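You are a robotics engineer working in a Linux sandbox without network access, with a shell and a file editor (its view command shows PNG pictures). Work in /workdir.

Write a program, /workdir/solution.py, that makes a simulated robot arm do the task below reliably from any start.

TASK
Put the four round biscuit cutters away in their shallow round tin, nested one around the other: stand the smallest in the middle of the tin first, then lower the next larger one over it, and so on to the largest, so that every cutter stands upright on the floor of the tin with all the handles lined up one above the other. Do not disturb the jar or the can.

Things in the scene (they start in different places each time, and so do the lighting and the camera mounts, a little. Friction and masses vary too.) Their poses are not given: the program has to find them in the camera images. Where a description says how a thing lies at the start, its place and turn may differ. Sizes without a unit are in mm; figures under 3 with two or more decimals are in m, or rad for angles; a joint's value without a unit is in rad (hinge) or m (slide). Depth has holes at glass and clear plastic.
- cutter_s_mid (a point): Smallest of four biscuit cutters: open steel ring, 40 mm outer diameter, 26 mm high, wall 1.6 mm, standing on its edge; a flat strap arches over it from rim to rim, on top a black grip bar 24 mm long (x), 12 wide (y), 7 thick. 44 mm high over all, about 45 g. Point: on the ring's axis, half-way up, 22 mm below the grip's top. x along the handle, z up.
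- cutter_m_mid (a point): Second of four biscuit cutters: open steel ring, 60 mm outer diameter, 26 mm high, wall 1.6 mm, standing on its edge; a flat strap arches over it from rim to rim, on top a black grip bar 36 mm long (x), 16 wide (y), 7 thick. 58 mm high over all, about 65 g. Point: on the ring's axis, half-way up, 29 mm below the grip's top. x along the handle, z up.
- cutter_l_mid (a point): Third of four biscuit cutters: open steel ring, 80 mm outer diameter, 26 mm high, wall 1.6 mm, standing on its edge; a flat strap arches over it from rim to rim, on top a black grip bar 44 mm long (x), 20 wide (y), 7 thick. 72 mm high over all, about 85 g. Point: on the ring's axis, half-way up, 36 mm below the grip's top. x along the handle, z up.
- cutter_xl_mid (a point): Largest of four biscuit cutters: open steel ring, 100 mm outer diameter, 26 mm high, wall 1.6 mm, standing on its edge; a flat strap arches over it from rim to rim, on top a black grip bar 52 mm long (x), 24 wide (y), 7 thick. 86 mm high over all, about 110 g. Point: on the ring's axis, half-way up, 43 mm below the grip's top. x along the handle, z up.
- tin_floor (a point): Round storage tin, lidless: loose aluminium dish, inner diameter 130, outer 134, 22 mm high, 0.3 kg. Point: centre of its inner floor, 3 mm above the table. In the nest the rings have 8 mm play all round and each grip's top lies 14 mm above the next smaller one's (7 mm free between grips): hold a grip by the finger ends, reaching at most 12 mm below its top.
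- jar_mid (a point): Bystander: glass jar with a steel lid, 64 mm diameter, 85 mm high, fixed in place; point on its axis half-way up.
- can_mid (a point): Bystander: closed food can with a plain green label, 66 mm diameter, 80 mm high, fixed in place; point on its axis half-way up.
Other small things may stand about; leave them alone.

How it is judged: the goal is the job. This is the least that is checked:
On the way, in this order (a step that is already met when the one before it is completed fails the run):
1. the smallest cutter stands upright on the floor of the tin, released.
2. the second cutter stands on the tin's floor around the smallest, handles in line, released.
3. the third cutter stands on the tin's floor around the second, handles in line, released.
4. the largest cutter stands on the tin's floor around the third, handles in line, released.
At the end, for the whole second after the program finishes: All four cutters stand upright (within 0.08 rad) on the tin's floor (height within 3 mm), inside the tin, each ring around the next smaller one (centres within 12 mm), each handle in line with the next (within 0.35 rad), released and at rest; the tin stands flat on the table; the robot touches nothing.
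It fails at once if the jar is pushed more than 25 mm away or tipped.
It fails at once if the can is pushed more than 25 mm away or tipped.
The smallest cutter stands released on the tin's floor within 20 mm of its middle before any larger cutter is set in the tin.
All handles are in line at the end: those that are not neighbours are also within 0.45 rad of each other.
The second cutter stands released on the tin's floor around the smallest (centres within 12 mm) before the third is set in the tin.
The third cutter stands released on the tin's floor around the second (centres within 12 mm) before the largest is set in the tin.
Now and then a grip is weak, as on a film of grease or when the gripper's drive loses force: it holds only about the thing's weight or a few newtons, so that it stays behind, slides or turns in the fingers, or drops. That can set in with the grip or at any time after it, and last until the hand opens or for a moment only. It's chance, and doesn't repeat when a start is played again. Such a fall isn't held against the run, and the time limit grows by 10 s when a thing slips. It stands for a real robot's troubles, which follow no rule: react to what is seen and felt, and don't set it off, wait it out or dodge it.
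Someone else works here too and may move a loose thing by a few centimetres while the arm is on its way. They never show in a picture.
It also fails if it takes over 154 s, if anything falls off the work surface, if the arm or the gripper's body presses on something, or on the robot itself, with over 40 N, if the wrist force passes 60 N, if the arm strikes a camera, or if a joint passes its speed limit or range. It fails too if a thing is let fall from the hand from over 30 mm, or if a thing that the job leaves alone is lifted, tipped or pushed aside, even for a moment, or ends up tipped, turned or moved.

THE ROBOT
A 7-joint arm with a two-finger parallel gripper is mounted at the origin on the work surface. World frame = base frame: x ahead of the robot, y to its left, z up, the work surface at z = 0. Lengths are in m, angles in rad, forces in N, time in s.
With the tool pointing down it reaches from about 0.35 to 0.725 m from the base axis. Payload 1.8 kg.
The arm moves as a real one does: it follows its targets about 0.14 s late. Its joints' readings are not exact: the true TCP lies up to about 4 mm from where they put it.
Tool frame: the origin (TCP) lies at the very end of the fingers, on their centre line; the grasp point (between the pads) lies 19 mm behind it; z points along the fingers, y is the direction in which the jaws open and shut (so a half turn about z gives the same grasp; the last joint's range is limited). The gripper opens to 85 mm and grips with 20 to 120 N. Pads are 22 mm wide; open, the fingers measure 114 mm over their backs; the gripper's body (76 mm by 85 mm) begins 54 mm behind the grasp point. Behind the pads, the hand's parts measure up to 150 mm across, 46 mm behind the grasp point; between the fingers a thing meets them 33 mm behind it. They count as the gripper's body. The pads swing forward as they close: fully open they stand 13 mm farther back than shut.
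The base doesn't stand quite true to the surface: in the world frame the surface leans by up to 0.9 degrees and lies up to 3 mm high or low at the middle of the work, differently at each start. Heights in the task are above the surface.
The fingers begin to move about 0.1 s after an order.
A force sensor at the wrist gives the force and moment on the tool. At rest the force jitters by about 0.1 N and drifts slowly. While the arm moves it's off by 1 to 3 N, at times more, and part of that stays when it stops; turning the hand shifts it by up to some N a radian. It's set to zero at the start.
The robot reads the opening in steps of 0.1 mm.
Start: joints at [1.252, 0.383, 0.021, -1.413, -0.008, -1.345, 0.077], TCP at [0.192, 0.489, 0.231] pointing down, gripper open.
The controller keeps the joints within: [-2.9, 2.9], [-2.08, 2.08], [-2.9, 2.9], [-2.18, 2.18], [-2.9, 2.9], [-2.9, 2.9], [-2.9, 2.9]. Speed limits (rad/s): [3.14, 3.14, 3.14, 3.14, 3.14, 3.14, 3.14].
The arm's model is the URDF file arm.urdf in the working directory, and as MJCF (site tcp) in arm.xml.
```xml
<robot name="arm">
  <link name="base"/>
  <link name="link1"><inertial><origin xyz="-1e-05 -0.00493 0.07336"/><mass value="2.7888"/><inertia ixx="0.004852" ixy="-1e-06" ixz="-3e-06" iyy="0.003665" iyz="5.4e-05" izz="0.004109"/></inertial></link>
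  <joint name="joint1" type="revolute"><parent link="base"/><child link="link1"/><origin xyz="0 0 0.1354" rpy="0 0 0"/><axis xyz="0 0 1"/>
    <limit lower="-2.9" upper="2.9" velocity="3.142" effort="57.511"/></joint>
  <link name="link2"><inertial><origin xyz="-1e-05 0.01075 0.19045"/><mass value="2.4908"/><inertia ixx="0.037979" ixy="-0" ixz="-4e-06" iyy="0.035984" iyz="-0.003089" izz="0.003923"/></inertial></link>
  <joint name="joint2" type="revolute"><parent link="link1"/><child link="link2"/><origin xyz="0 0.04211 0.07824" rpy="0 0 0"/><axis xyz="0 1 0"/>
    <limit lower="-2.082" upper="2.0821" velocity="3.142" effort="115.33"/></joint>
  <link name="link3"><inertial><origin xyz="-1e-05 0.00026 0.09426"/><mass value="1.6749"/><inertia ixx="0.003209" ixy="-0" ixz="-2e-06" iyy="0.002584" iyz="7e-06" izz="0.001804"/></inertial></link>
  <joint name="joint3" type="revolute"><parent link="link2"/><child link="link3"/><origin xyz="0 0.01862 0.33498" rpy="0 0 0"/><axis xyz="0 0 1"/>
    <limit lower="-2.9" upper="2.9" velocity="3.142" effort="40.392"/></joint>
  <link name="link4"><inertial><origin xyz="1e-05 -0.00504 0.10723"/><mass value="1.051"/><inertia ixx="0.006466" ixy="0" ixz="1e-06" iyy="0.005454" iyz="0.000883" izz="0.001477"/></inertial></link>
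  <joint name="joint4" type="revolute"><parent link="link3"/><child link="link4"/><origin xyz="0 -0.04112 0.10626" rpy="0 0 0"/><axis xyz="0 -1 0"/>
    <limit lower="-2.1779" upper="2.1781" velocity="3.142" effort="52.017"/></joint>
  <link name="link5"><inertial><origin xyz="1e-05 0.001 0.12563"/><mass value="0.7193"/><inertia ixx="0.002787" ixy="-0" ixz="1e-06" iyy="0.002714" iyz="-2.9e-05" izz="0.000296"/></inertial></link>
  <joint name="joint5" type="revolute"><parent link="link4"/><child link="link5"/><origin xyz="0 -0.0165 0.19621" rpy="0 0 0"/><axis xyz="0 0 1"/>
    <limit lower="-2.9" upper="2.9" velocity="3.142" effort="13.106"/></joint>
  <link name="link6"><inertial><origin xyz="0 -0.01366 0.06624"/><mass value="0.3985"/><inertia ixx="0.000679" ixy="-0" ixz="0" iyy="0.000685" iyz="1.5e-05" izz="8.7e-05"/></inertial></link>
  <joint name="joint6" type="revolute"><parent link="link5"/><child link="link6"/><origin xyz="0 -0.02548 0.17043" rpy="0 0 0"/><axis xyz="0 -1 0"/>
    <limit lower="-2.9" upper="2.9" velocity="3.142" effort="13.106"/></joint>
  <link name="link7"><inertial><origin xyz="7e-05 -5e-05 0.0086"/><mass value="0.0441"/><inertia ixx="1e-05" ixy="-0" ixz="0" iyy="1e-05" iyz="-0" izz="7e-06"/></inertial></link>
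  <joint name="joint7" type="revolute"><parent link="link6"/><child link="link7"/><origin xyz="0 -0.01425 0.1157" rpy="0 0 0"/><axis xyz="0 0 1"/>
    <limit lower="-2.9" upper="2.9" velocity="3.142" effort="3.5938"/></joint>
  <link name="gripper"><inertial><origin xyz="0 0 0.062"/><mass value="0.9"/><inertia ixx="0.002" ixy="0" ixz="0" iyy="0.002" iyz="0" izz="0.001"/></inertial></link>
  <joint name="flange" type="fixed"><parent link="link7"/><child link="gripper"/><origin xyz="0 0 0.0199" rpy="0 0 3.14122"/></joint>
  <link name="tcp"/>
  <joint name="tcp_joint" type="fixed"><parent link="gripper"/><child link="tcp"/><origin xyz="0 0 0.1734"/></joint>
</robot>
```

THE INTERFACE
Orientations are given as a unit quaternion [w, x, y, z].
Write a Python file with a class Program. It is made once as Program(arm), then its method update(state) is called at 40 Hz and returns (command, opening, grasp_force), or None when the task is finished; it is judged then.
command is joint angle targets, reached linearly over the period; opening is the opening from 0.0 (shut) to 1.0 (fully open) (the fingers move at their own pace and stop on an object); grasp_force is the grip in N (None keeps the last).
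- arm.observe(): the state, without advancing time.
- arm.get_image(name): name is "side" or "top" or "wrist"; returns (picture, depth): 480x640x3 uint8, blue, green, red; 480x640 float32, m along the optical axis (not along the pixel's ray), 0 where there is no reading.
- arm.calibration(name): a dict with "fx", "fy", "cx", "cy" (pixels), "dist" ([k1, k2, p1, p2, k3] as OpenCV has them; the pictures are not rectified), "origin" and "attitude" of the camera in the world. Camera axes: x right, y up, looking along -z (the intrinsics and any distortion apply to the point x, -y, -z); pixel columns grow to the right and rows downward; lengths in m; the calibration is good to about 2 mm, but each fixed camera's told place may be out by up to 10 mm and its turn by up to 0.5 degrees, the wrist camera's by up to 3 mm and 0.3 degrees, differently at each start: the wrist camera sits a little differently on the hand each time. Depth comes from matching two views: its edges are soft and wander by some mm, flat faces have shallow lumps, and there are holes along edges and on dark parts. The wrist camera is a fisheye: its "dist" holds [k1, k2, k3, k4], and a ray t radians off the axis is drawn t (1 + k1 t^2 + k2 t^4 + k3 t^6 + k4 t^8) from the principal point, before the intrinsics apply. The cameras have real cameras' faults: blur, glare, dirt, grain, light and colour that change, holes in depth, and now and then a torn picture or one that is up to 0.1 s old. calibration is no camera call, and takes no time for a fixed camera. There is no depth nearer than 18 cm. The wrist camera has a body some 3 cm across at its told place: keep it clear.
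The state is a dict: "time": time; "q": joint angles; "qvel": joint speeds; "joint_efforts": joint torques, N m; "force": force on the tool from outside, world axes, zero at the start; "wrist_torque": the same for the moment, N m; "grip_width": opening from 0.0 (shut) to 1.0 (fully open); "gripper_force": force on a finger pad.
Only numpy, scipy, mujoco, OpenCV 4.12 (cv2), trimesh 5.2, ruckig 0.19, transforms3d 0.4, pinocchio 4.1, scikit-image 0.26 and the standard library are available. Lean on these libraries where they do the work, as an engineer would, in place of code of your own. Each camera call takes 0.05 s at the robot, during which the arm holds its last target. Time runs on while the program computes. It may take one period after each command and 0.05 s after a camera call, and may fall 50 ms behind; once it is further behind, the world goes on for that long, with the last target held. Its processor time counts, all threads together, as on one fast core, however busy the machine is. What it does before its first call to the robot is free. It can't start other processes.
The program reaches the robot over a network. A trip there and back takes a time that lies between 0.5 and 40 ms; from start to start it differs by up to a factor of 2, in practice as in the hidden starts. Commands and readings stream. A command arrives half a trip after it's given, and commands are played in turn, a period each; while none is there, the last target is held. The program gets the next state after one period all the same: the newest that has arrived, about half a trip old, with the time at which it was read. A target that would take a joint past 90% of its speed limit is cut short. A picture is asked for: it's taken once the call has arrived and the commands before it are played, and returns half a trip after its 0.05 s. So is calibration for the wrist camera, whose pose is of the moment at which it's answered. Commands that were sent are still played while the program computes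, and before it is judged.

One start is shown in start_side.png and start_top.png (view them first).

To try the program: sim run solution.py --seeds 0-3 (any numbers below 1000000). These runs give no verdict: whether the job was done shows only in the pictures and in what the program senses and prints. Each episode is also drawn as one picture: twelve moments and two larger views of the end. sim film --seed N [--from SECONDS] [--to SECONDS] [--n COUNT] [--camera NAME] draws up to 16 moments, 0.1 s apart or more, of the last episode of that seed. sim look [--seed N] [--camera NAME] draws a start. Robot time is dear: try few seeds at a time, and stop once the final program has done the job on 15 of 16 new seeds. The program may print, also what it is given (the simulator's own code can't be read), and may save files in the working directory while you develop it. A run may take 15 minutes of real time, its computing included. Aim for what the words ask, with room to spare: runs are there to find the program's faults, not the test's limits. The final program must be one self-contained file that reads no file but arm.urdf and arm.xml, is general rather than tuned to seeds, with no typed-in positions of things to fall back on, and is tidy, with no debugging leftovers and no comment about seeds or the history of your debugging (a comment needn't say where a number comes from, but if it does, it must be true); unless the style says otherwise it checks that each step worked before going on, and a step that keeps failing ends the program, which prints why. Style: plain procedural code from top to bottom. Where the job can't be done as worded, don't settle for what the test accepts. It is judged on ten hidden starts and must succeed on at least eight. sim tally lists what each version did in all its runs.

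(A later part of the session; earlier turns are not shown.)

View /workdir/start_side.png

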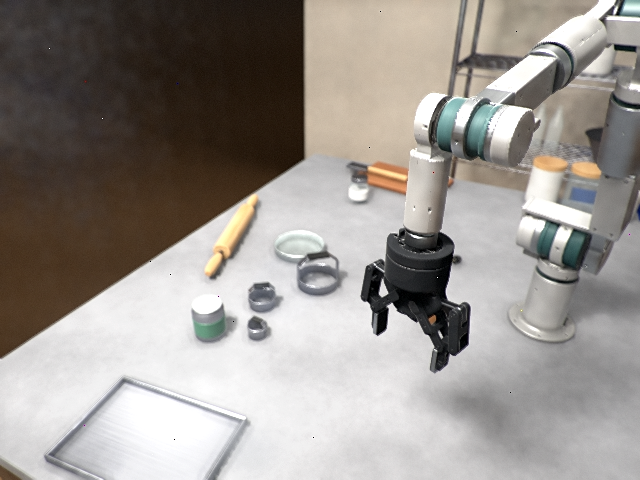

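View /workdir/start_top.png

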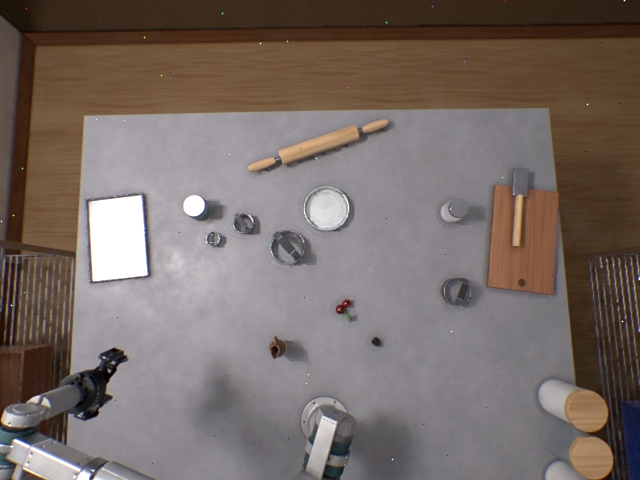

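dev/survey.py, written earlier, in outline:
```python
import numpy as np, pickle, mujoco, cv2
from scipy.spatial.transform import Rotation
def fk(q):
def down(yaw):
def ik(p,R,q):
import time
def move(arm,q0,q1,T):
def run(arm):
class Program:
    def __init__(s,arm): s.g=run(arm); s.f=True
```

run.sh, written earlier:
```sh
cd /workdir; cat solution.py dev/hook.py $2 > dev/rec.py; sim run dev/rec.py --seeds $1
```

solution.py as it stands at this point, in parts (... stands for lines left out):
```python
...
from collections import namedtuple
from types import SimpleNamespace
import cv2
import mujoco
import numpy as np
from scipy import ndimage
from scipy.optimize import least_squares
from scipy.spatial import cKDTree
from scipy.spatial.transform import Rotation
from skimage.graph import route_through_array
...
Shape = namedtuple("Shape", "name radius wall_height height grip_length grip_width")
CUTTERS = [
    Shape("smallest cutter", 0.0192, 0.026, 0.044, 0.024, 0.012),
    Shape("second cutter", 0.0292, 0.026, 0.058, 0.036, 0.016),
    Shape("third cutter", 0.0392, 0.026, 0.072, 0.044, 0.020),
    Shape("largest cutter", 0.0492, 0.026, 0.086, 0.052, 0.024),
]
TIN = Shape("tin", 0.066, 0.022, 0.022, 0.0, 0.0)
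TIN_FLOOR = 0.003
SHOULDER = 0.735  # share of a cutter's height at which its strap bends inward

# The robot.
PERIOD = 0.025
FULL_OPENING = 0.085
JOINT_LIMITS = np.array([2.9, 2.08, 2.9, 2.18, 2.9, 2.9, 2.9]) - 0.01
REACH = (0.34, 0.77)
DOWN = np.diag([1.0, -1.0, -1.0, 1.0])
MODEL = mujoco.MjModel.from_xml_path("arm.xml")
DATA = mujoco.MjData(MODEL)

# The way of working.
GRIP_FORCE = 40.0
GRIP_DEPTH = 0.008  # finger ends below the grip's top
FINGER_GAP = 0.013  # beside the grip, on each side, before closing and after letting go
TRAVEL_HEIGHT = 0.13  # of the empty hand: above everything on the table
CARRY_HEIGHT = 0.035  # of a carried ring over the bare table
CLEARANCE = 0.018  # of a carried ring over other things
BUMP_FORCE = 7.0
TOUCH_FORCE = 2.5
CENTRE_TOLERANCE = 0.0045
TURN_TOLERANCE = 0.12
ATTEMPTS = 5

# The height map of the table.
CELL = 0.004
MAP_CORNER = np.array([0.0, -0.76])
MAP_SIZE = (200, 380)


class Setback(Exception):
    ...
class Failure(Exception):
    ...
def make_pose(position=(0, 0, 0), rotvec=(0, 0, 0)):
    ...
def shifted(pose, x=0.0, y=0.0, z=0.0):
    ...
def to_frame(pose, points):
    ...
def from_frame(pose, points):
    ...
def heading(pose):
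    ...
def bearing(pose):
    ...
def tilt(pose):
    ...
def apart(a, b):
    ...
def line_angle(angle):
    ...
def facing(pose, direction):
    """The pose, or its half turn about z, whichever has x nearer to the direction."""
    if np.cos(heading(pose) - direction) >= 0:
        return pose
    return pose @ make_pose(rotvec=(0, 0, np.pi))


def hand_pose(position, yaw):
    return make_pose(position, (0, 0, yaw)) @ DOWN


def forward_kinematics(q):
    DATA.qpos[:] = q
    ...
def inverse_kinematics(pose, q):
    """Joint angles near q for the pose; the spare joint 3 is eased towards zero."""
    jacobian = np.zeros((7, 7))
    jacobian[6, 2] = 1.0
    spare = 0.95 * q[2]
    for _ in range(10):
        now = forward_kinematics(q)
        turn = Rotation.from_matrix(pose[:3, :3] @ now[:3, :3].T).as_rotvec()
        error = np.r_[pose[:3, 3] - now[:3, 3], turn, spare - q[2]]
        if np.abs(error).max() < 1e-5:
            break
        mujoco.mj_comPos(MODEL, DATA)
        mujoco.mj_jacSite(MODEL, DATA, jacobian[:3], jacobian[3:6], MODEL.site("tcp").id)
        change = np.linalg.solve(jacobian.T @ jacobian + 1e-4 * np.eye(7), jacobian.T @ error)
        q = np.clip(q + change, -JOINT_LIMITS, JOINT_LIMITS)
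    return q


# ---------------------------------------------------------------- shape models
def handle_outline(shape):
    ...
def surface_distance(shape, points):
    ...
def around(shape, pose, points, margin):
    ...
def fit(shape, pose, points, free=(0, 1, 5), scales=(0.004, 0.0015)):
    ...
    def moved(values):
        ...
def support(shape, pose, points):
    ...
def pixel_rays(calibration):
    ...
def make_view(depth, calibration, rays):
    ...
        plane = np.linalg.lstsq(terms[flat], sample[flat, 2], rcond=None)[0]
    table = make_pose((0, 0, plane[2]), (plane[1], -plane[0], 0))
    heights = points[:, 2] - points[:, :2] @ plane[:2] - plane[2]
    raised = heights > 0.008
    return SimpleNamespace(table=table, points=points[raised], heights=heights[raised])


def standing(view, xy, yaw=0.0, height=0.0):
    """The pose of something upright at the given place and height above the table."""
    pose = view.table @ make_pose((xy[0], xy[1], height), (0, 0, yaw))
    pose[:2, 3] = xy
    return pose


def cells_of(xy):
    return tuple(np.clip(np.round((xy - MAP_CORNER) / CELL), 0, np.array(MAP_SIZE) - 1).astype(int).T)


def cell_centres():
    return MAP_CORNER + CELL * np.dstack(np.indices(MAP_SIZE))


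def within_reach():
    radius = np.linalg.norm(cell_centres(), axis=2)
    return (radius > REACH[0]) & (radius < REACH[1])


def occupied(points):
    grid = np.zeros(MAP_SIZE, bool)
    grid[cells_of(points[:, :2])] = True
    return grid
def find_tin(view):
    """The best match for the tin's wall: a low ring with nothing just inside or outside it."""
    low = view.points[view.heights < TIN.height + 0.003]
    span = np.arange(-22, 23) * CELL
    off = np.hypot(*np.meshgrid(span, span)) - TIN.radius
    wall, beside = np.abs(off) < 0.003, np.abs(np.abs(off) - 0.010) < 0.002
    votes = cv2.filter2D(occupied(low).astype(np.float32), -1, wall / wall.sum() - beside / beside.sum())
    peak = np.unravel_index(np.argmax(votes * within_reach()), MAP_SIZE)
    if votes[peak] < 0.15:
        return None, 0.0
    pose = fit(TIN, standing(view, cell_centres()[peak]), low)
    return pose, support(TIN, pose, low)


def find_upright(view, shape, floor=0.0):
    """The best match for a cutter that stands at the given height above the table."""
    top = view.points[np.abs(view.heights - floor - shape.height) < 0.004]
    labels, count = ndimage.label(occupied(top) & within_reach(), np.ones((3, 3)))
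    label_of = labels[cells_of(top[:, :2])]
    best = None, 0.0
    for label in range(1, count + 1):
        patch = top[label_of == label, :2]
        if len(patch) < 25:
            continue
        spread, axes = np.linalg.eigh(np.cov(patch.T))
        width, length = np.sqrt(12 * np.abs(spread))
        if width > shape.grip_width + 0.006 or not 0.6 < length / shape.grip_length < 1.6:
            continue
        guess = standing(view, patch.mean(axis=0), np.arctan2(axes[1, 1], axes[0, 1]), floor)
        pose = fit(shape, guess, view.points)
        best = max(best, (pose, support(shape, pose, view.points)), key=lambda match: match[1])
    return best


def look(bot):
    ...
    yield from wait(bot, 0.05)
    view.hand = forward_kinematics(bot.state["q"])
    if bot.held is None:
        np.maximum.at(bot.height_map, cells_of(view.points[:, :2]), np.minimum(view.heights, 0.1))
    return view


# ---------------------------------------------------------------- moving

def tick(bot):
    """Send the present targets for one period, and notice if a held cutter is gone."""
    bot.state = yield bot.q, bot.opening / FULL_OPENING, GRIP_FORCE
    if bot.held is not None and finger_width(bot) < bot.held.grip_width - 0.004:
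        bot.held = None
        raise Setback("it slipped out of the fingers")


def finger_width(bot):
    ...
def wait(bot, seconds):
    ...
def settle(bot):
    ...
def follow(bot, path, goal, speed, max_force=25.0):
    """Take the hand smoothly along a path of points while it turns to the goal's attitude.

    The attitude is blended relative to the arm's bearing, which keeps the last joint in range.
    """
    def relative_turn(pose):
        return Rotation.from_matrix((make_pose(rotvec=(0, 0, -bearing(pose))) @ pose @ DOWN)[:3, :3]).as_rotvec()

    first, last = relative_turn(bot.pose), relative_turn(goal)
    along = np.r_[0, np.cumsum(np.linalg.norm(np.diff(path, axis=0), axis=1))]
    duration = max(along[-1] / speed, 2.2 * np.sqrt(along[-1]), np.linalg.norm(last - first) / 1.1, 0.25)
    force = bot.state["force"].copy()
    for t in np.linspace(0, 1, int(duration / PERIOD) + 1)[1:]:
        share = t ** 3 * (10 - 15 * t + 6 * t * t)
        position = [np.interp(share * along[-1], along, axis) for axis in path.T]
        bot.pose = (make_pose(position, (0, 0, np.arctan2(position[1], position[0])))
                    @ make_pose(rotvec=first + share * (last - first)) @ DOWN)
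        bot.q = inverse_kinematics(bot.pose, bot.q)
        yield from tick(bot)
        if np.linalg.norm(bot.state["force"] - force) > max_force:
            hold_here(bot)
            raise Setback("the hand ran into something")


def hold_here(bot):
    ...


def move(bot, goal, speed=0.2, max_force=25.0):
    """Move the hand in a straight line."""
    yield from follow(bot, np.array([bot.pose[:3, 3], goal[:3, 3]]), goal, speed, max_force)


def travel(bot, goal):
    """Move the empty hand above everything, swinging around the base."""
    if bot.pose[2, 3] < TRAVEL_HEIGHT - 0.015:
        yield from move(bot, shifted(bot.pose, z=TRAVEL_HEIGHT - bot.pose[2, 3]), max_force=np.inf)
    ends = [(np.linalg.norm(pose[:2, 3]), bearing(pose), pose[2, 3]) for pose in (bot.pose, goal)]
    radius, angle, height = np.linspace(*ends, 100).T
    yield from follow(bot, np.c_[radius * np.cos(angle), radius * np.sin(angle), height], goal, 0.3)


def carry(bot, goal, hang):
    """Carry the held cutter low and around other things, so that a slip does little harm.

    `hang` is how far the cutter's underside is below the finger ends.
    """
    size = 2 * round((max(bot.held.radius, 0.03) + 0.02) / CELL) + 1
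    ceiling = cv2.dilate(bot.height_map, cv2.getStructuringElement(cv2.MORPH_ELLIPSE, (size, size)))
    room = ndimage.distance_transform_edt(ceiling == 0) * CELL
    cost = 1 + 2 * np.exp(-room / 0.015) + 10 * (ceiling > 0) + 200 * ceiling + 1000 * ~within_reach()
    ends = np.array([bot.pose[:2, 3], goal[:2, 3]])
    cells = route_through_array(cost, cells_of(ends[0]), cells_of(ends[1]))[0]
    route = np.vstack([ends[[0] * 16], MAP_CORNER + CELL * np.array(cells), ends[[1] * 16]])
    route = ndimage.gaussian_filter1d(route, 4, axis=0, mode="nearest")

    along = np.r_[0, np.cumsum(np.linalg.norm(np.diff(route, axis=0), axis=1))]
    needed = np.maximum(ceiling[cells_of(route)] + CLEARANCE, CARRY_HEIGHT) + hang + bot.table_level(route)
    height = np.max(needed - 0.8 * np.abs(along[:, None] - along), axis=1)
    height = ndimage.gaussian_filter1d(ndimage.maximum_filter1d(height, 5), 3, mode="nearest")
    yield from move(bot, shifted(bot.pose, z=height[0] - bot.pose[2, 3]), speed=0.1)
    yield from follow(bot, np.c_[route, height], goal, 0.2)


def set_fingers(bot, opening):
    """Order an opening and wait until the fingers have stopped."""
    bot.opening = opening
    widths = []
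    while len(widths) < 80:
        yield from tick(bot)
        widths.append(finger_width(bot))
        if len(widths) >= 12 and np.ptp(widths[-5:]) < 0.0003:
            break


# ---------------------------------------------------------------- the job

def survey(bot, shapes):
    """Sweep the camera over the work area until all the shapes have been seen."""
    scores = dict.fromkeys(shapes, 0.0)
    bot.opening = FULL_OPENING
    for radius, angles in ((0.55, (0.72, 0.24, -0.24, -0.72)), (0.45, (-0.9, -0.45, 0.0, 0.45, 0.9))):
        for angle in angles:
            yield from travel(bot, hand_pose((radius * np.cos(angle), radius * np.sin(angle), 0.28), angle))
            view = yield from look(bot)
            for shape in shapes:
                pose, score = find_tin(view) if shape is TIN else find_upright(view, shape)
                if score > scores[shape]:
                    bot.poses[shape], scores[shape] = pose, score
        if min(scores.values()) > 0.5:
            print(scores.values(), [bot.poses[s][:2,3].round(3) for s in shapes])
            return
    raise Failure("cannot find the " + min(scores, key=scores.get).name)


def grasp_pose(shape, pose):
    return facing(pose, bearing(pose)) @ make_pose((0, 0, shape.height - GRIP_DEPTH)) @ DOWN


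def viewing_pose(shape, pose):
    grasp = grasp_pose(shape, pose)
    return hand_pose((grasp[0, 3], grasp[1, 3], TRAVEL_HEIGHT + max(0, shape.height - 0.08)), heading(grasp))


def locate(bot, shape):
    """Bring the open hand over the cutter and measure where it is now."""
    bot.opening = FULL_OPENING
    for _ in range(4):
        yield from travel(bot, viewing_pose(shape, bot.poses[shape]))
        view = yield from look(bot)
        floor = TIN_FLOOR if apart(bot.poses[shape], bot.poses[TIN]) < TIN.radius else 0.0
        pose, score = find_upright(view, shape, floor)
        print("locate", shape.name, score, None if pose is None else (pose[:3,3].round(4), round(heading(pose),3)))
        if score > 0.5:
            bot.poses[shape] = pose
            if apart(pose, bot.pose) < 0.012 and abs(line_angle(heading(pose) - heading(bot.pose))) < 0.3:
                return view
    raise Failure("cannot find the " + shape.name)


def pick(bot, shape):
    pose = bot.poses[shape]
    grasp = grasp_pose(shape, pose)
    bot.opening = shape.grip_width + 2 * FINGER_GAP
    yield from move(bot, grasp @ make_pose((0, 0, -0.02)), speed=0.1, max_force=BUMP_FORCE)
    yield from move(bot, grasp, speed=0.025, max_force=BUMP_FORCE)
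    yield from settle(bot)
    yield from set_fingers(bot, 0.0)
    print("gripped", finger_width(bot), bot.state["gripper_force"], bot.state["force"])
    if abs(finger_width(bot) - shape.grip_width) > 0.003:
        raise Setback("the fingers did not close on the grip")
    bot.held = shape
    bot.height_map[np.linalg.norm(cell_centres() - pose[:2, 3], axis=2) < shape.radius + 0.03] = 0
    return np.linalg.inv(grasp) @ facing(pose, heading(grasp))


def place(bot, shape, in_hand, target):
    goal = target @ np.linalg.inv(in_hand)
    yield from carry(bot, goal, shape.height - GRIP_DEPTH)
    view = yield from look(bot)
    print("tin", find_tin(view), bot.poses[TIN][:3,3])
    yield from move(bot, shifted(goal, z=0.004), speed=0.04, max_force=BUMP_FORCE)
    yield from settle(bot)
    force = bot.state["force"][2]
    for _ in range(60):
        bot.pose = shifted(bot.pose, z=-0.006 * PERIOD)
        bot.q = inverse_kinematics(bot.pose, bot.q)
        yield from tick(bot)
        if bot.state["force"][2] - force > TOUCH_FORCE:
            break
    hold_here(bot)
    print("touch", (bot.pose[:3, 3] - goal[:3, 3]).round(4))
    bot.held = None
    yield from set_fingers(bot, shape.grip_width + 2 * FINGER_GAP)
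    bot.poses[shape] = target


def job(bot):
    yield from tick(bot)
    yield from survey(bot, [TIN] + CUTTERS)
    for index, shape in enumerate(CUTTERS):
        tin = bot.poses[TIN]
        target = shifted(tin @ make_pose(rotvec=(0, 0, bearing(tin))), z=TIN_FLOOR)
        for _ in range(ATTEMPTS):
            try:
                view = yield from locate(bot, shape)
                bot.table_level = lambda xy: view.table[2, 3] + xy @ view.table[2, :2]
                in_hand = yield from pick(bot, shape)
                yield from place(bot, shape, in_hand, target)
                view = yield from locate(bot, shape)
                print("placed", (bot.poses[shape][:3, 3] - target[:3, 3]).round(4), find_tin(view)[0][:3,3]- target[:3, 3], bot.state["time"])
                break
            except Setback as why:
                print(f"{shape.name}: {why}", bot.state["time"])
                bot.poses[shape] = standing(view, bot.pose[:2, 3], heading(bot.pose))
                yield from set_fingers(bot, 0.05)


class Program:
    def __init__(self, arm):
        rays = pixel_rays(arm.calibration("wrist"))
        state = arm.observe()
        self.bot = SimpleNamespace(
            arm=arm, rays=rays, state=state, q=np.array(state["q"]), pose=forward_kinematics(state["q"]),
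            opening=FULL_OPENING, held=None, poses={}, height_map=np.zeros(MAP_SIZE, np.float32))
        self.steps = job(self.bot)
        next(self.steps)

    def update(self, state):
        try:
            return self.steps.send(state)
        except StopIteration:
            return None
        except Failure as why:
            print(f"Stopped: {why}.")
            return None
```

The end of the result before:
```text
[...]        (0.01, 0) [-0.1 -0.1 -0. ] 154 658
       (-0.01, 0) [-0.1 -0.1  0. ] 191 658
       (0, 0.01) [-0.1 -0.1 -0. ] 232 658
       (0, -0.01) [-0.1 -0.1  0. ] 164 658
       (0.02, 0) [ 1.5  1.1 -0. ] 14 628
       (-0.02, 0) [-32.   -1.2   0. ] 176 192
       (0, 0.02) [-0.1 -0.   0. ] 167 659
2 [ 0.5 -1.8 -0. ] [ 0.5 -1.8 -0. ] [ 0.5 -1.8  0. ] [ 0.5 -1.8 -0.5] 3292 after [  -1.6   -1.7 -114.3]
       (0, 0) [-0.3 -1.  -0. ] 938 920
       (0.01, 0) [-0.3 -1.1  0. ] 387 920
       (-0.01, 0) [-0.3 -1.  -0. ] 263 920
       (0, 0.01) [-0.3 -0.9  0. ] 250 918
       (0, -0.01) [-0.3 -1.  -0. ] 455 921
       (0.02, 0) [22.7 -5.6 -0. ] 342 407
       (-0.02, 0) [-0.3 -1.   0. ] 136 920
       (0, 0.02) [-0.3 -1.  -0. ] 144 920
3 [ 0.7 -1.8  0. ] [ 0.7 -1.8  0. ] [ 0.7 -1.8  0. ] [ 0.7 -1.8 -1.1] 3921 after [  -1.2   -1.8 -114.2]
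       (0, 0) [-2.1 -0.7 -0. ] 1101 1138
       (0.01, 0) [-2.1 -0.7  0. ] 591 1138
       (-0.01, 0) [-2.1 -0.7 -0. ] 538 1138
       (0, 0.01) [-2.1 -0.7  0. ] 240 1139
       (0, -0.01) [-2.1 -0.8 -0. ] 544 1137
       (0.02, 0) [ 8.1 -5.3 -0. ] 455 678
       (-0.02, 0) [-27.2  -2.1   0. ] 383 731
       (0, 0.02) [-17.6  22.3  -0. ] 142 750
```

```bash
cd /workdir; cat > dev/t3.py <<'E'
import sys,pickle,glob; sys.path.insert(0,'.')
from solution import *
ims=[]
for f in sorted(glob.glob('data/r_*'))[-2:]:
    rec,log=pickle.load(open(f,'rb')); rays=pixel_rays(rec[0][0]); M=np.zeros(MAP_SIZE,'f4')
    for i,(c,(im,D),st,held,poses) in enumerate(rec):
        if held: continue
        v=make_view(D,c,rays); np.maximum.at(M,cells_of(v.points[:,:2]),np.minimum(v.heights,.1))
        print(i,(v.heights>.095).sum(),end='; ')
    ims.append(cv2.resize(cv2.applyColorMap((M[::-1,::-1]*2550).astype('u1'),cv2.COLORMAP_TURBO),None,fx=3,fy=3,interpolation=0))
cv2.imwrite('dev/a.png',np.vstack(ims))
E
python dev/t3.py
```

View /workdir/dev/a.png

```text
0 8; 1 0; 2 0; 3 0; 4 0; 5 0; 7 0; 8 0; 10 0; 11 29; 13 0; 14 0; 16 0; 0 5; 1 7; 2 1; 3 8; 4 3; 5 87; 7 0; 8 0; 10 0; 11 0; 13 0; 14 0; 16 0;
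```

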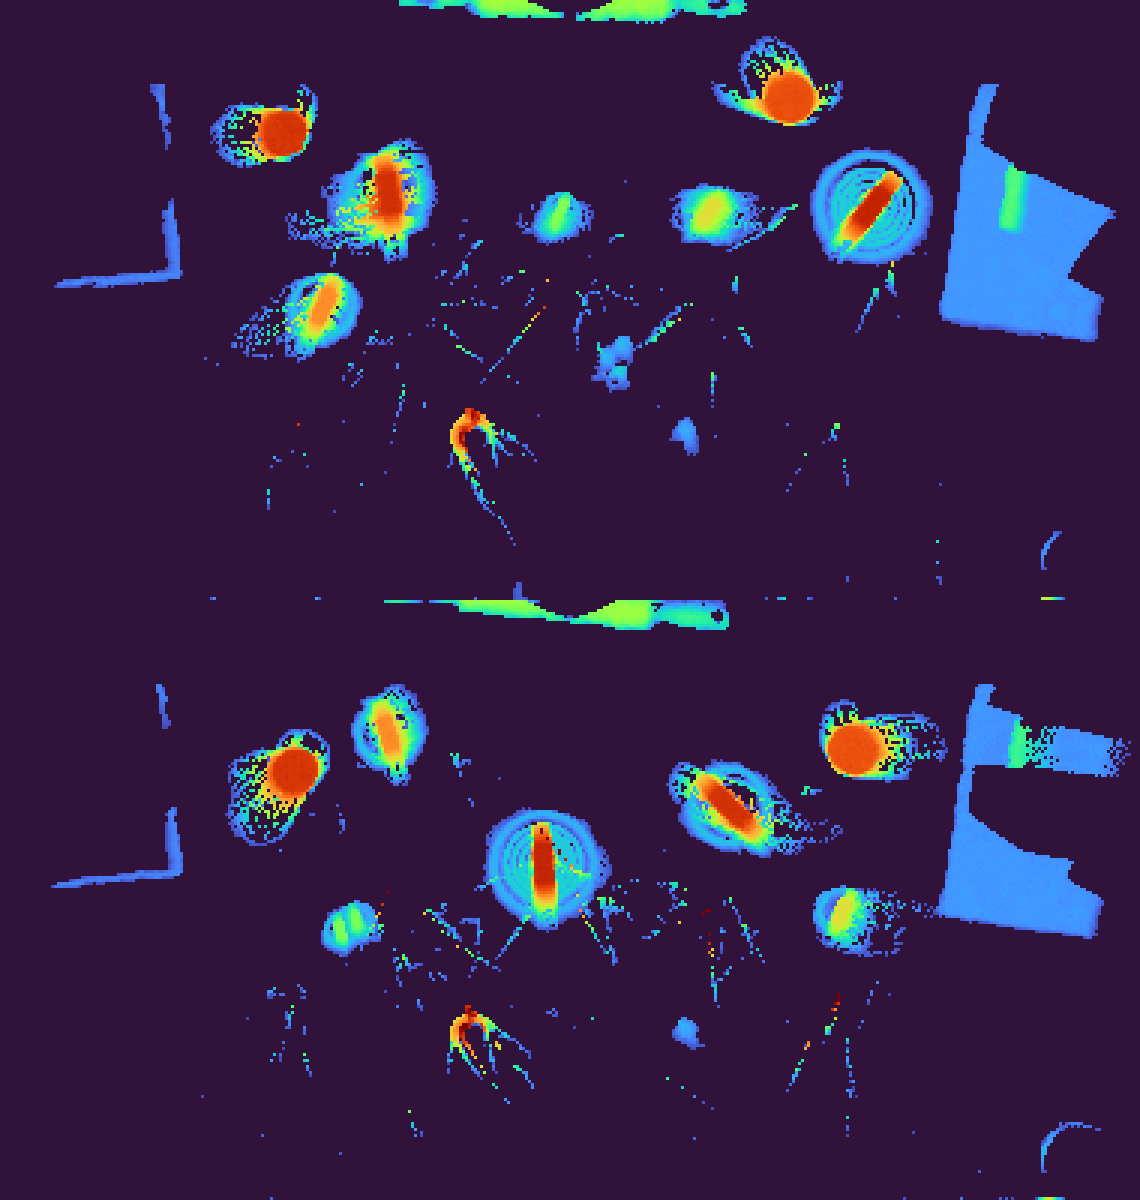

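```bash
cd /workdir; cat > dev/edit1.py <<'E'
s=open('solution.py').read()
head=s[:s.index('def find_upright')]
head=head.replace('''REACH = (0.34, 0.77)''','''REACH = (0.33, 0.78)  # where things are looked for
EASY_REACH = (0.37, 0.73)  # where they are carried''')
head=head.replace('''TURN_TOLERANCE = 0.12
ATTEMPTS = 5
''','''TURN_TOLERANCE = 0.16
GOOD_MATCH = 0.55  # least support for a thing to count as seen
ATTEMPTS = 6
''')
head=head.replace('''def within_reach():
    radius = np.linalg.norm(cell_centres(), axis=2)
    return (radius > REACH[0]) & (radius < REACH[1])
''','''def cells_near(xy, radius):
    return np.linalg.norm(cell_centres() - xy, axis=2) < radius


def within(reach):
    return cells_near((0, 0), reach[1]) & ~cells_near((0, 0), reach[0])
''').replace('within_reach()','within(REACH)')
head=head.replace('''        q = np.clip(q + change, -JOINT_LIMITS, JOINT_LIMITS)
    return q
''','''        q = np.clip(q + change, -JOINT_LIMITS, JOINT_LIMITS)
    if np.linalg.norm(error[:3]) > 0.005:
        raise Failure(f"the arm cannot reach {pose[:3, 3].round(3)}")
    return q
''')
head=head.replace('''def standing(view, xy, yaw=0.0, height=0.0):
    """The pose of something upright at the given place and height above the table."""
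    pose = view.table @ make_pose((xy[0], xy[1], height), (0, 0, yaw))
    pose[:2, 3] = xy
    return pose
''','''def standing(table, xy, yaw=0.0, height=0.0):
    """The pose of something upright at the given place and height above the table."""
    pose = table @ make_pose((xy[0], xy[1], height), (0, 0, yaw))
    pose[:2, 3] = xy
    return pose
''').replace('standing(view, cell','standing(view.table, cell')
tail='''def find_upright(view, shape):
    """The best match for a cutter that stands on the table or on the tin's floor."""
    top = view.points[np.abs(view.heights - shape.height - TIN_FLOOR / 2) < 0.005]
    labels, count = ndimage.label(occupied(top) & within(REACH), np.ones((3, 3)))
    label_of = labels[cells_of(top[:, :2])]
    matches = [(None, 0.0)]
    for label in range(1, count + 1):
        patch = top[label_of == label, :2]
        if len(patch) < 25:
            continue
        spread, axes = np.linalg.eigh(np.cov(patch.T))
        width, length = np.sqrt(12 * np.abs(spread))
        if width > shape.grip_width + 0.006 or not 0.6 < length / shape.grip_length < 1.7:
            continue
        guess = standing(view.table, patch.mean(axis=0), np.arctan2(axes[1, 1], axes[0, 1]), TIN_FLOOR / 2)
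        pose = fit(shape, guess, view.points, free=(0, 1, 2, 5))
        if -0.003 < to_frame(view.table, pose[:3, 3])[2] < TIN_FLOOR + 0.003:
            matches.append((pose, support(shape, pose, view.points)))
    return max(matches, key=lambda match: match[1])


def find_leaning(view, shape, poses):
    """The best match for a cutter that fell near its last known place and leans on something."""
    points = view.points[np.linalg.norm(view.points[:, :2] - poses[shape][:2, 3], axis=1) < 0.13]
    for other, pose in poses.items():
        if other is not shape:
            points = points[surface_distance(other, to_frame(pose, points)) > 0.003]
    points = points[solid(points)]
    tops = points[to_frame(view.table, points)[:, 2] > 0.6 * shape.height]
    if len(tops) < 50:
        return None, 0.0

    # Put the grip on random high points in random attitudes, and refine the most promising guesses.
    random = np.random.default_rng(0)
    count = 4000
    turns = Rotation.from_euler("ZYZ", random.random((count, 3)) * (2 * np.pi, MAX_LEAN, np.pi)).as_matrix()
    origins = random.choice(tops, count) - turns[:, :, 2] * shape.height
    local = (random.choice(points, 150) - origins[:, None]) @ turns
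    misses = np.minimum(surface_distance(shape, local.reshape(-1, 3)), 0.008).reshape(count, -1).mean(axis=1)
    matches = [(None, 0.0)]
    for best in np.argsort(misses)[:10]:
        guess = make_pose(origins[best])
        guess[:3, :3] = turns[best]
        pose = fit(shape, guess, points[::3], free=range(6), scales=(0.006, 0.003, 0.0015))
        if pose[2, 2] > np.cos(MAX_LEAN):
            matches.append((pose, support(shape, pose, view.points)))
    return max(matches, key=lambda match: match[1])


def solid(points):
    """Which points have company, unlike the scattered ones that depth edges leave in mid-air."""
    voxels = np.floor(points / CELL).astype(np.int64) @ (1 << 24, 1 << 12, 1)
    _, voxel_of, counts = np.unique(voxels, return_inverse=True, return_counts=True)
    return counts[voxel_of] >= 5


def points_on(shape, pose, points):
    return np.sum(surface_distance(shape, to_frame(pose, points)) < 0.003)


def look(bot):
    """Let the arm come to rest, take a wrist picture, and bring the height map up to date."""
    yield from settle(bot)
    depth = bot.arm.get_image("wrist")[1]
    view = make_view(depth, bot.arm.calibration("wrist"), bot.rays)
    view.hand = forward_kinematics(bot.state["q"])
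    bot.table = view.table
    if bot.held is None:
        keep = solid(view.points)
        np.maximum.at(bot.height_map, cells_of(view.points[keep, :2]), view.heights[keep])
    return view


def track_tin(bot, view):
    """Measure the tin again; the cutters nested in it are taken to have moved with it."""
    pose, score = find_tin(view)
    if score < GOOD_MATCH or apart(pose, bot.poses[TIN]) > 0.09:
        return False
    shift = pose[:3, 3] - bot.poses[TIN][:3, 3]
    for shape in bot.nest:
        bot.poses[shape] = shifted(bot.poses[shape], *shift)
    bot.poses[TIN] = pose
    return True


'''
mid=s[s.index('# ---------------------------------------------------------------- moving'):s.index('def travel')]
end='''def travel(bot, goal):
    """Move the empty, open hand above everything, swinging around the base."""
    if bot.pose[2, 3] < TRAVEL_HEIGHT - 0.005:
        yield from move(bot, shifted(bot.pose, z=TRAVEL_HEIGHT - bot.pose[2, 3]))
    bot.opening = FULL_OPENING
    ends = [(np.linalg.norm(pose[:2, 3]), bearing(pose), pose[2, 3]) for pose in (bot.pose, goal)]
    radius, angle, height = np.linspace(*ends, 100).T
    yield from follow(bot, np.c_[radius * np.cos(angle), radius * np.sin(angle), height], goal, 0.3)


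def obstacles(bot):
    """Heights above the table: all that was seen, and the known things that are not in the hand."""
    heights = bot.height_map.copy()
    for shape, pose in bot.poses.items():
        if shape is not bot.held:
            cells = cells_near(pose[:2, 3], shape.radius)
            heights[cells] = np.maximum(heights[cells], shape.height + TIN_FLOOR)
    return heights


def carry(bot, target):
    """Bring the held cutter over the target, low and around other things, so that a slip does little harm."""
    shape = bot.held
    goal = target @ np.linalg.inv(bot.in_hand)
    size = 2 * round((max(shape.radius, 0.03) + 0.02) / CELL) + 1
    ceiling = cv2.dilate(obstacles(bot), cv2.getStructuringElement(cv2.MORPH_ELLIPSE, (size, size)))
    room = ndimage.distance_transform_edt(ceiling == 0) * CELL
    cost = 1 + 2 * np.exp(-room / 0.015) + 4 * (ceiling > 0) + 150 * ceiling + 50 * ~within(EASY_REACH)
    ends = np.array([bot.pose[:2, 3], goal[:2, 3]])
    cells = route_through_array(cost, cells_of(ends[0]), cells_of(ends[1]))[0]
    route = np.vstack([ends[[0] * 16], MAP_CORNER + CELL * np.array(cells), ends[[1] * 16]])
    route = ndimage.gaussian_filter1d(route, 4, axis=0, mode="nearest")

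    table_level = bot.table[2, 3] + route @ bot.table[2, :2]
    needed = np.maximum(ceiling[cells_of(route)] + CLEARANCE, CARRY_HEIGHT) + table_level + bot.in_hand[2, 3]
    along = distances_along(route)
    height = np.max(needed - 0.8 * np.abs(along[:, None] - along), axis=1)
    height = ndimage.gaussian_filter1d(ndimage.maximum_filter1d(height, 5), 3, mode="nearest")
    yield from move(bot, hand_pose((*ends[0], height[0]), heading(bot.pose)), speed=0.1)
    yield from follow(bot, np.c_[route, height], goal, 0.2)


def set_fingers(bot, opening):
    """Order an opening and wait until the fingers have stopped."""
    bot.opening = opening
    widths = []
    while len(widths) < 80:
        yield from tick(bot)
        widths.append(finger_width(bot))
        if len(widths) >= 12 and np.ptp(widths[-5:]) < 0.0003:
            break


# ---------------------------------------------------------------- the job

def survey(bot, shapes):
    """Sweep the camera over the work area until all the shapes have been seen."""
    scores = dict.fromkeys(shapes, 0.0)
    for radius, angles in ((0.56, (0.72, 0.24, -0.24, -0.72)), (0.45, (-0.9, -0.45, 0.0, 0.45, 0.9))):
        for angle in angles:
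            yield from travel(bot, hand_pose((radius * np.cos(angle), radius * np.sin(angle), 0.28), angle))
            view = yield from look(bot)
            for shape in shapes:
                pose, score = find_tin(view) if shape is TIN else find_upright(view, shape)
                if score > scores[shape]:
                    bot.poses[shape], scores[shape] = pose, score
        if min(scores.values()) > GOOD_MATCH:
            return
    raise Failure(f"the {min(scores, key=scores.get).name} is not to be seen standing anywhere")


def grasp_pose(shape, pose):
    return facing(pose, bearing(pose)) @ make_pose((0, 0, shape.height - GRIP_DEPTH)) @ DOWN


def locate(bot, shape):
    """Bring the open hand over the cutter and measure where it is now."""
    misses = 0
    for _ in range(7):
        grasp = grasp_pose(shape, bot.poses[shape])
        height = max(TRAVEL_HEIGHT, grasp[2, 3] + 0.055) + 0.05 * (misses == 1)
        yield from travel(bot, hand_pose((*grasp[:2, 3], height), heading(grasp)))
        view = yield from look(bot)
        if apart(view.hand, bot.poses[TIN]) < TIN.radius + shape.radius:
            track_tin(bot, view)
        pose, score = find_upright(view, shape)
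        if score < 0.75:
            pose, score = max((pose, score), find_leaning(view, shape, bot.poses), key=lambda match: match[1])
        if score > GOOD_MATCH:
            bot.poses[shape] = pose
            grasp = grasp_pose(shape, pose)
            if apart(grasp, bot.pose) < 0.012 and abs(line_angle(heading(grasp) - heading(bot.pose))) < 0.3:
                return
        else:
            misses += 1
            if misses == 3:
                yield from survey(bot, [shape])
    raise Failure(f"no steady measurement of the {shape.name}")


def next_place(bot):
    """Where the next cutter belongs: around the last nested one, and in line with those."""
    tin = bot.poses[TIN]
    centre, yaw = tin[:2, 3], bearing(tin)
    if bot.nest:
        inner = bot.poses[bot.nest[-1]][:2, 3]
        centre = inner + np.clip(centre - inner, -0.001, 0.001)
        first = heading(facing(bot.poses[bot.nest[0]], yaw))
        yaw = first + np.mean([line_angle(heading(bot.poses[shape]) - first) for shape in bot.nest])
    return standing(bot.table, centre, yaw, TIN_FLOOR)


def is_nested(bot, shape):
    pose, target = bot.poses[shape], next_place(bot)
    in_line = not bot.nest or abs(line_angle(heading(pose) - heading(target))) < TURN_TOLERANCE
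    upright = pose[:3, 2] @ target[:3, 2] > np.cos(0.06)
    on_floor = abs(pose[2, 3] - target[2, 3]) < 0.0025
    return apart(pose, target) < CENTRE_TOLERANCE and in_line and upright and on_floor


def pick(bot, shape):
    """Take the cutter by its grip, with the finger ends."""
    pose = bot.poses[shape]
    grasp = grasp_pose(shape, pose)
    bot.opening = shape.grip_width + 2 * FINGER_GAP
    yield from move(bot, grasp @ make_pose((0, 0, -0.022)), speed=0.1, max_force=2 * BUMP_FORCE)
    yield from move(bot, grasp, speed=0.025, max_force=BUMP_FORCE)
    yield from settle(bot)
    yield from set_fingers(bot, 0.0)
    if abs(finger_width(bot) - shape.grip_width) > 0.0035:
        raise Setback("the fingers did not close on its grip")
    bot.held = shape
    bot.in_hand = np.linalg.inv(grasp) @ facing(pose, heading(grasp))
    middle = from_frame(pose, np.array([0, 0, shape.height / 2]))
    bot.height_map[cells_near(middle[:2], shape.radius + 0.015)] = 0


def line_up(bot):
    """Hover over the nest until one picture shows the held ring above its place; return that place."""
    shape = bot.held
    for _ in range(4):
        view = yield from look(bot)
        held = fit(shape, view.hand @ bot.in_hand, view.points, free=(0, 1))
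        if points_on(shape, held, view.points) > 200:
            bot.in_hand = np.linalg.inv(view.hand) @ held
        if np.linalg.norm(bot.in_hand[:2, 3]) > 0.009:
            raise Setback("it sits askew in the fingers")
        if not track_tin(bot, view):
            continue
        target = next_place(bot)
        if apart(held, target) > 0.008:
            yield from carry(bot, target)
            continue
        if not bot.nest:
            return target
        inner, low = bot.nest[-1], view.points[view.heights < 0.03]
        seen = fit(inner, bot.poses[inner], low, free=(0, 1))
        if apart(seen, bot.poses[inner]) < CENTRE_TOLERANCE and points_on(inner, seen, low) > 200:
            return target
    raise Setback("the tin or the nest is not as it was left")


def set_down(bot, target):
    """Lower the held cutter straight onto the target, feel for the floor, and let go."""
    shape = bot.held
    goal = target @ np.linalg.inv(bot.in_hand)
    yield from move(bot, shifted(goal, z=bot.pose[2, 3] - goal[2, 3]), speed=0.05)
    yield from move(bot, shifted(goal, z=0.007), speed=0.04, max_force=BUMP_FORCE)
    yield from settle(bot)
    force = bot.state["force"][2]
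    while bot.state["force"][2] - force < TOUCH_FORCE and bot.pose[2, 3] > goal[2, 3] - 0.0045:
        bot.pose = shifted(bot.pose, z=-0.008 * PERIOD)
        bot.q = inverse_kinematics(bot.pose, bot.q)
        yield from tick(bot)
    hold_here(bot)
    bot.held = None
    bot.poses[shape] = target
    yield from set_fingers(bot, shape.grip_width + 2 * FINGER_GAP)


def set_aside(bot):
    """Stand the held cutter on the nearest roomy patch of bare table."""
    room = ndimage.distance_transform_edt(obstacles(bot) == 0) * CELL
    shortfall = np.maximum(bot.held.radius + 0.05 - room, 0)
    cost = np.linalg.norm(cell_centres() - bot.pose[:2, 3], axis=2) + 20 * shortfall + 10 * ~within((0.42, 0.68))
    spot = cell_centres()[np.unravel_index(np.argmin(cost), MAP_SIZE)]
    target = standing(bot.table, spot, np.arctan2(spot[1], spot[0]))
    yield from carry(bot, target)
    yield from set_down(bot, target)


def job(bot):
    """Work on the smallest cutter that is not yet nested; it counts once it is seen in its place."""
    yield from tick(bot)
    yield from survey(bot, [TIN] + CUTTERS)
    attempts = dict.fromkeys(CUTTERS, 0)
    while len(bot.nest) < len(CUTTERS):
        shape = bot.held or CUTTERS[len(bot.nest)]
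        try:
            if bot.held is None:
                yield from locate(bot, shape)
                if is_nested(bot, shape):
                    print(f"{bot.state['time']:.1f} s: the {shape.name} is in place.")
                    bot.nest.append(shape)
                    continue
            attempts[shape] += 1
            if attempts[shape] > ATTEMPTS:
                raise Failure(f"the {shape.name} is not in place after {ATTEMPTS} attempts")
            if bot.held is None:
                fell_on_nest = bot.nest and tilt(bot.poses[shape]) > 0.08
                yield from pick(bot, shape)
                if not fell_on_nest:
                    yield from carry(bot, next_place(bot))
                    target = yield from line_up(bot)
                    yield from set_down(bot, target)
                    continue
            # Something may have shifted the nest: free the hand and check the last nested cutter again.
            yield from set_aside(bot)
            bot.nest = bot.nest[:-1]
        except Setback as why:
            print(f"{bot.state['time']:.1f} s: trouble with the {shape.name}: {why}.")
            if bot.held is None:
                yield from set_fingers(bot, shape.grip_width + 2 * FINGER_GAP)


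class Program:
    def __init__(self, arm):
        state = arm.observe()
        self.bot = SimpleNamespace(
            arm=arm, rays=pixel_rays(arm.calibration("wrist")), state=state,
            q=np.array(state["q"]), pose=forward_kinematics(state["q"]), opening=FULL_OPENING,  # the targets
            held=None, in_hand=None,  # the cutter in the fingers, and its pose in the tool's frame
            table=None, poses={}, nest=[], height_map=np.zeros(MAP_SIZE, np.float32))
        self.steps = job(self.bot)
        next(self.steps)

    def update(self, state):
        try:
            return self.steps.send(state)
        except StopIteration:
            return None
        except Failure as why:
            print(f"Stopped: {why}.")
            return None
'''
mid=mid.replace('''        bot.held = None
        raise Setback''','''        bot.poses[bot.held] = forward_kinematics(bot.state["q"]) @ bot.in_hand
        bot.poses[bot.held][2, 3] = 0.0
        bot.held = None
        raise Setback''').replace("np.r_[0, np.cumsum(np.linalg.norm(np.diff(path, axis=0), axis=1))]","distances_along(path)")
head=head.replace('''def hand_pose(''','''def distances_along(path):
    return np.r_[0, np.cumsum(np.linalg.norm(np.diff(path, axis=0), axis=1))]


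def hand_pose(''').replace("GOOD_MATCH =","MAX_LEAN = 0.9  # of a fallen cutter that can still be taken by its grip\nGOOD_MATCH =")
open('solution.py','w').write(head+tail+mid+end)
E
python dev/edit1.py
cat >> dev/hook.py <<'E'
_in=is_nested
def is_nested(bot,shape):
    r=_in(bot,shape); p=bot.poses[shape]; t=next_place(bot)
    if apart(p,t)<.12 or tilt(p)>.04: print('   ',shape.name,'off mm',((p[:3,3]-t[:3,3])*1e3).round(1),'yaw %.2f tilt %.2f'%(line_angle(heading(p)-heading(t)),tilt(p)),'tin',((p[:2,3]-bot.poses[TIN][:2,3])*1e3).round(1),r)
    return r
_fl=find_leaning
def find_leaning(v,s,p):
    r=_fl(v,s,p); print('    leaning',s.name,round(r[1],2),r[0] is not None and round(tilt(r[0]),2),'upright %.2f'%find_upright(v,s)[1]); return r
E
bash dev/run.sh 10-17
```

```text
seed 10: ran (62.6 s, 2.05 s of it while the program computed)
  peaks (forces smoothed over 0.04 s; joint_speed as a share of its limit): {'wrist_N': 5.4, 'joint_speed': 0.51}
  printed:
    15.9 s: trouble with the smallest cutter: it slipped out of the fingers.
        smallest cutter off mm [ 0.8 -0.7 -0.4] yaw 0.00 tilt 0.01 tin [ 0.8 -0.7] True
    27.2 s: the smallest cutter is in place.
        second cutter off mm [ 0.9  0.1 -0.1] yaw -0.04 tilt 0.01 tin [0.9 0.1] True
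    37.8 s: the second cutter is in place.
        third cutter off mm [ 0.9 -0.1 -0.2] yaw -0.00 tilt 0.01 tin [ 0.9 -0.1] True
    48.2 s: the third cutter is in place.
        largest cutter off mm [ 0.5  0.1 -0.3] yaw -0.01 tilt 0.01 tin [0.5 0.1] True
    60.9 s: the largest cutter is in place.
    data/r_18370_403.pkl
seed 11: ran (67.53 s, 1.57 s of it while the program computed)
  peaks (forces smoothed over 0.04 s; joint_speed as a share of its limit): {'wrist_N': 3.9, 'joint_speed': 0.43}
  printed:
        smallest cutter off mm [ 0.5 -1.  -0.5] yaw 0.06 tilt 0.01 tin [ 0.5 -1. ] True
    21.5 s: the smallest cutter is in place.
        second cutter off mm [-0.  -0.4 -0.1] yaw -0.04 tilt 0.01 tin [-0.  -0.5] True
    35.4 s: the second cutter is in place.
    40.9 s: trouble with the third cutter: it slipped out of the fingers.
        third cutter off mm [ 0.3 -0.3 -0.3] yaw 0.00 tilt 0.01 tin [ 0.3 -0.3] True
    53.6 s: the third cutter is in place.
        largest cutter off mm [ 0.3  0.2 -0.2] yaw 0.02 tilt 0.01 tin [0.3 0.2] True
    66.0 s: the largest cutter is in place.
    data/r_18375_825.pkl
seed 12: ran (61.48 s, 1.93 s of it while the program computed)
  peaks (forces smoothed over 0.04 s; joint_speed as a share of its limit): {'wrist_N': 3.79, 'joint_speed': 0.51}
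  printed:
        smallest cutter off mm [ 0.6 -0.1 -0.6] yaw 0.01 tilt 0.01 tin [ 0.6 -0.1] True
    22.3 s: the smallest cutter is in place.
        second cutter off mm [ 0.   0.2 -0.4] yaw -0.02 tilt 0.01 tin [0.  0.2] True
    34.6 s: the second cutter is in place.
        third cutter off mm [ 0.  -0.7 -0.7] yaw -0.01 tilt 0.02 tin [ 0.  -0.7] True
    47.3 s: the third cutter is in place.
        largest cutter off mm [-0.3 -0.2 -0.6] yaw 0.01 tilt 0.01 tin [-0.3 -0.2] True
    59.8 s: the largest cutter is in place.
    data/r_18356_842.pkl
seed 13: ran (62.27 s, 1.95 s of it while the program computed)
  peaks (forces smoothed over 0.04 s; joint_speed as a share of its limit): {'wrist_N': 3.84, 'joint_speed': 0.6}; upsets: ['cutter_s was moved 32 mm at 10.5 s']
  printed:
        smallest cutter off mm [ 0.9 -0.5 -0.3] yaw -0.00 tilt 0.01 tin [ 0.9 -0.5] True
    23.1 s: the smallest cutter is in place.
        second cutter off mm [-0.  -0.3 -0.2] yaw -0.06 tilt 0.01 tin [-0.  -0.3] True
    34.9 s: the second cutter is in place.
        third cutter off mm [ 0.3 -0.5 -0.2] yaw -0.01 tilt 0.01 tin [ 0.3 -0.5] True
    46.1 s: the third cutter is in place.
        largest cutter off mm [ 0.8  0.5 -0.1] yaw -0.01 tilt 0.01 tin [0.8 0.5] True
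    60.7 s: the largest cutter is in place.
    data/r_18360_84.pkl
seed 14: ran (57.01 s, 1.53 s of it while the program computed)
  peaks (forces smoothed over 0.04 s; joint_speed as a share of its limit): {'wrist_N': 5.55, 'joint_speed': 0.4}
  printed:
        smallest cutter off mm [ 0.7 -0.6 -0.6] yaw -0.01 tilt 0.01 tin [ 0.7 -0.6] True
    21.0 s: the smallest cutter is in place.
        second cutter off mm [ 0.1  0.  -0.3] yaw 0.01 tilt 0.01 tin [0.1 0. ] True
    33.4 s: the second cutter is in place.
        third cutter off mm [-0.1  0.  -0.5] yaw -0.00 tilt 0.01 tin [-0.1  0. ] True
    44.5 s: the third cutter is in place.
        largest cutter off mm [ 0.1 -0.3 -0.4] yaw -0.00 tilt 0.01 tin [ 0.1 -0.3] True
    55.4 s: the largest cutter is in place.
    data/r_18462_693.pkl
seed 15: ran (59.93 s, 1.37 s of it while the program computed)
  peaks (forces smoothed over 0.04 s; joint_speed as a share of its limit): {'wrist_N': 5.37, 'joint_speed': 0.48}
  printed:
        smallest cutter off mm [ 0.2 -0.3 -0.7] yaw -0.03 tilt 0.01 tin [ 0.2 -0.3] True
    19.6 s: the smallest cutter is in place.
        second cutter off mm [-0.   0.7 -0.5] yaw 0.00 tilt 0.01 tin [-0.   0.7] True
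    31.1 s: the second cutter is in place.
        third cutter off mm [-1.1  0.3 -0.6] yaw -0.02 tilt 0.01 tin [-1.1  0.3] True
    42.5 s: the third cutter is in place.
    46.9 s: trouble with the largest cutter: it slipped out of the fingers.
        largest cutter off mm [-0.2  0.3 -0.8] yaw -0.03 tilt 0.01 tin [-0.3  0.3] True
    58.4 s: the largest cutter is in place.
    data/r_18482_847.pkl
seed 16: ran (57.12 s, 1.24 s of it while the program computed)
  peaks (forces smoothed over 0.04 s; joint_speed as a share of its limit): {'wrist_N': 3.83, 'joint_speed': 0.48}; upsets: ['cutter_s was moved 20 mm at 9.7 s']
  printed:
        smallest cutter off mm [ 0.4 -0.8 -0.3] yaw -0.08 tilt 0.01 tin [ 0.4 -0.8] True
    21.6 s: the smallest cutter is in place.
        second cutter off mm [-0.  -0.2 -0.2] yaw -0.02 tilt 0.01 tin [-0.  -0.2] True
    32.4 s: the second cutter is in place.
        third cutter off mm [ 0.1 -0.8 -0.2] yaw 0.03 tilt 0.01 tin [ 0.1 -0.8] True
    42.8 s: the third cutter is in place.
        largest cutter off mm [ 0.2 -1.  -0.2] yaw 0.00 tilt 0.01 tin [ 0.2 -1. ] True
    55.6 s: the largest cutter is in place.
    data/r_18480_229.pkl
seed 17: ran (62.83 s, 1.55 s of it while the program computed)
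  peaks (forces smoothed over 0.04 s; joint_speed as a share of its limit): {'wrist_N': 4.22, 'joint_speed': 0.48}
  printed:
    13.0 s: trouble with the smallest cutter: it slipped out of the fingers.
        smallest cutter off mm [ 0.7 -0.3 -0.3] yaw 0.03 tilt 0.01 tin [ 0.7 -0.3] True
    24.2 s: the smallest cutter is in place.
        second cutter off mm [ 0.1 -0.  -0.1] yaw -0.00 tilt 0.01 tin [ 0.1 -0. ] True
    36.5 s: the second cutter is in place.
        third cutter off mm [-0.  -0.9 -0.2] yaw -0.01 tilt 0.01 tin [-0.  -0.9] True
    49.0 s: the third cutter is in place.
        largest cutter off mm [-0.6 -0.3 -0.2] yaw 0.03 tilt 0.01 tin [-0.6 -0.3] True
    61.3 s: the largest cutter is in place.
    data/r_18502_137.pkl
seed 10 drawn, picture: /workdir/pics/film_16_10.png
seed 11 drawn, picture: /workdir/pics/film_16_11.png
seed 12 drawn, picture: /workdir/pics/film_16_12.png
seed 13 drawn, picture: /workdir/pics/film_16_13.png
seed 14 drawn, picture: /workdir/pics/film_16_14.png
seed 15 drawn, picture: /workdir/pics/film_16_15.png
seed 16 drawn, picture: /workdir/pics/film_16_16.png
seed 17 drawn, picture: /workdir/pics/film_16_17.png
8 run
```

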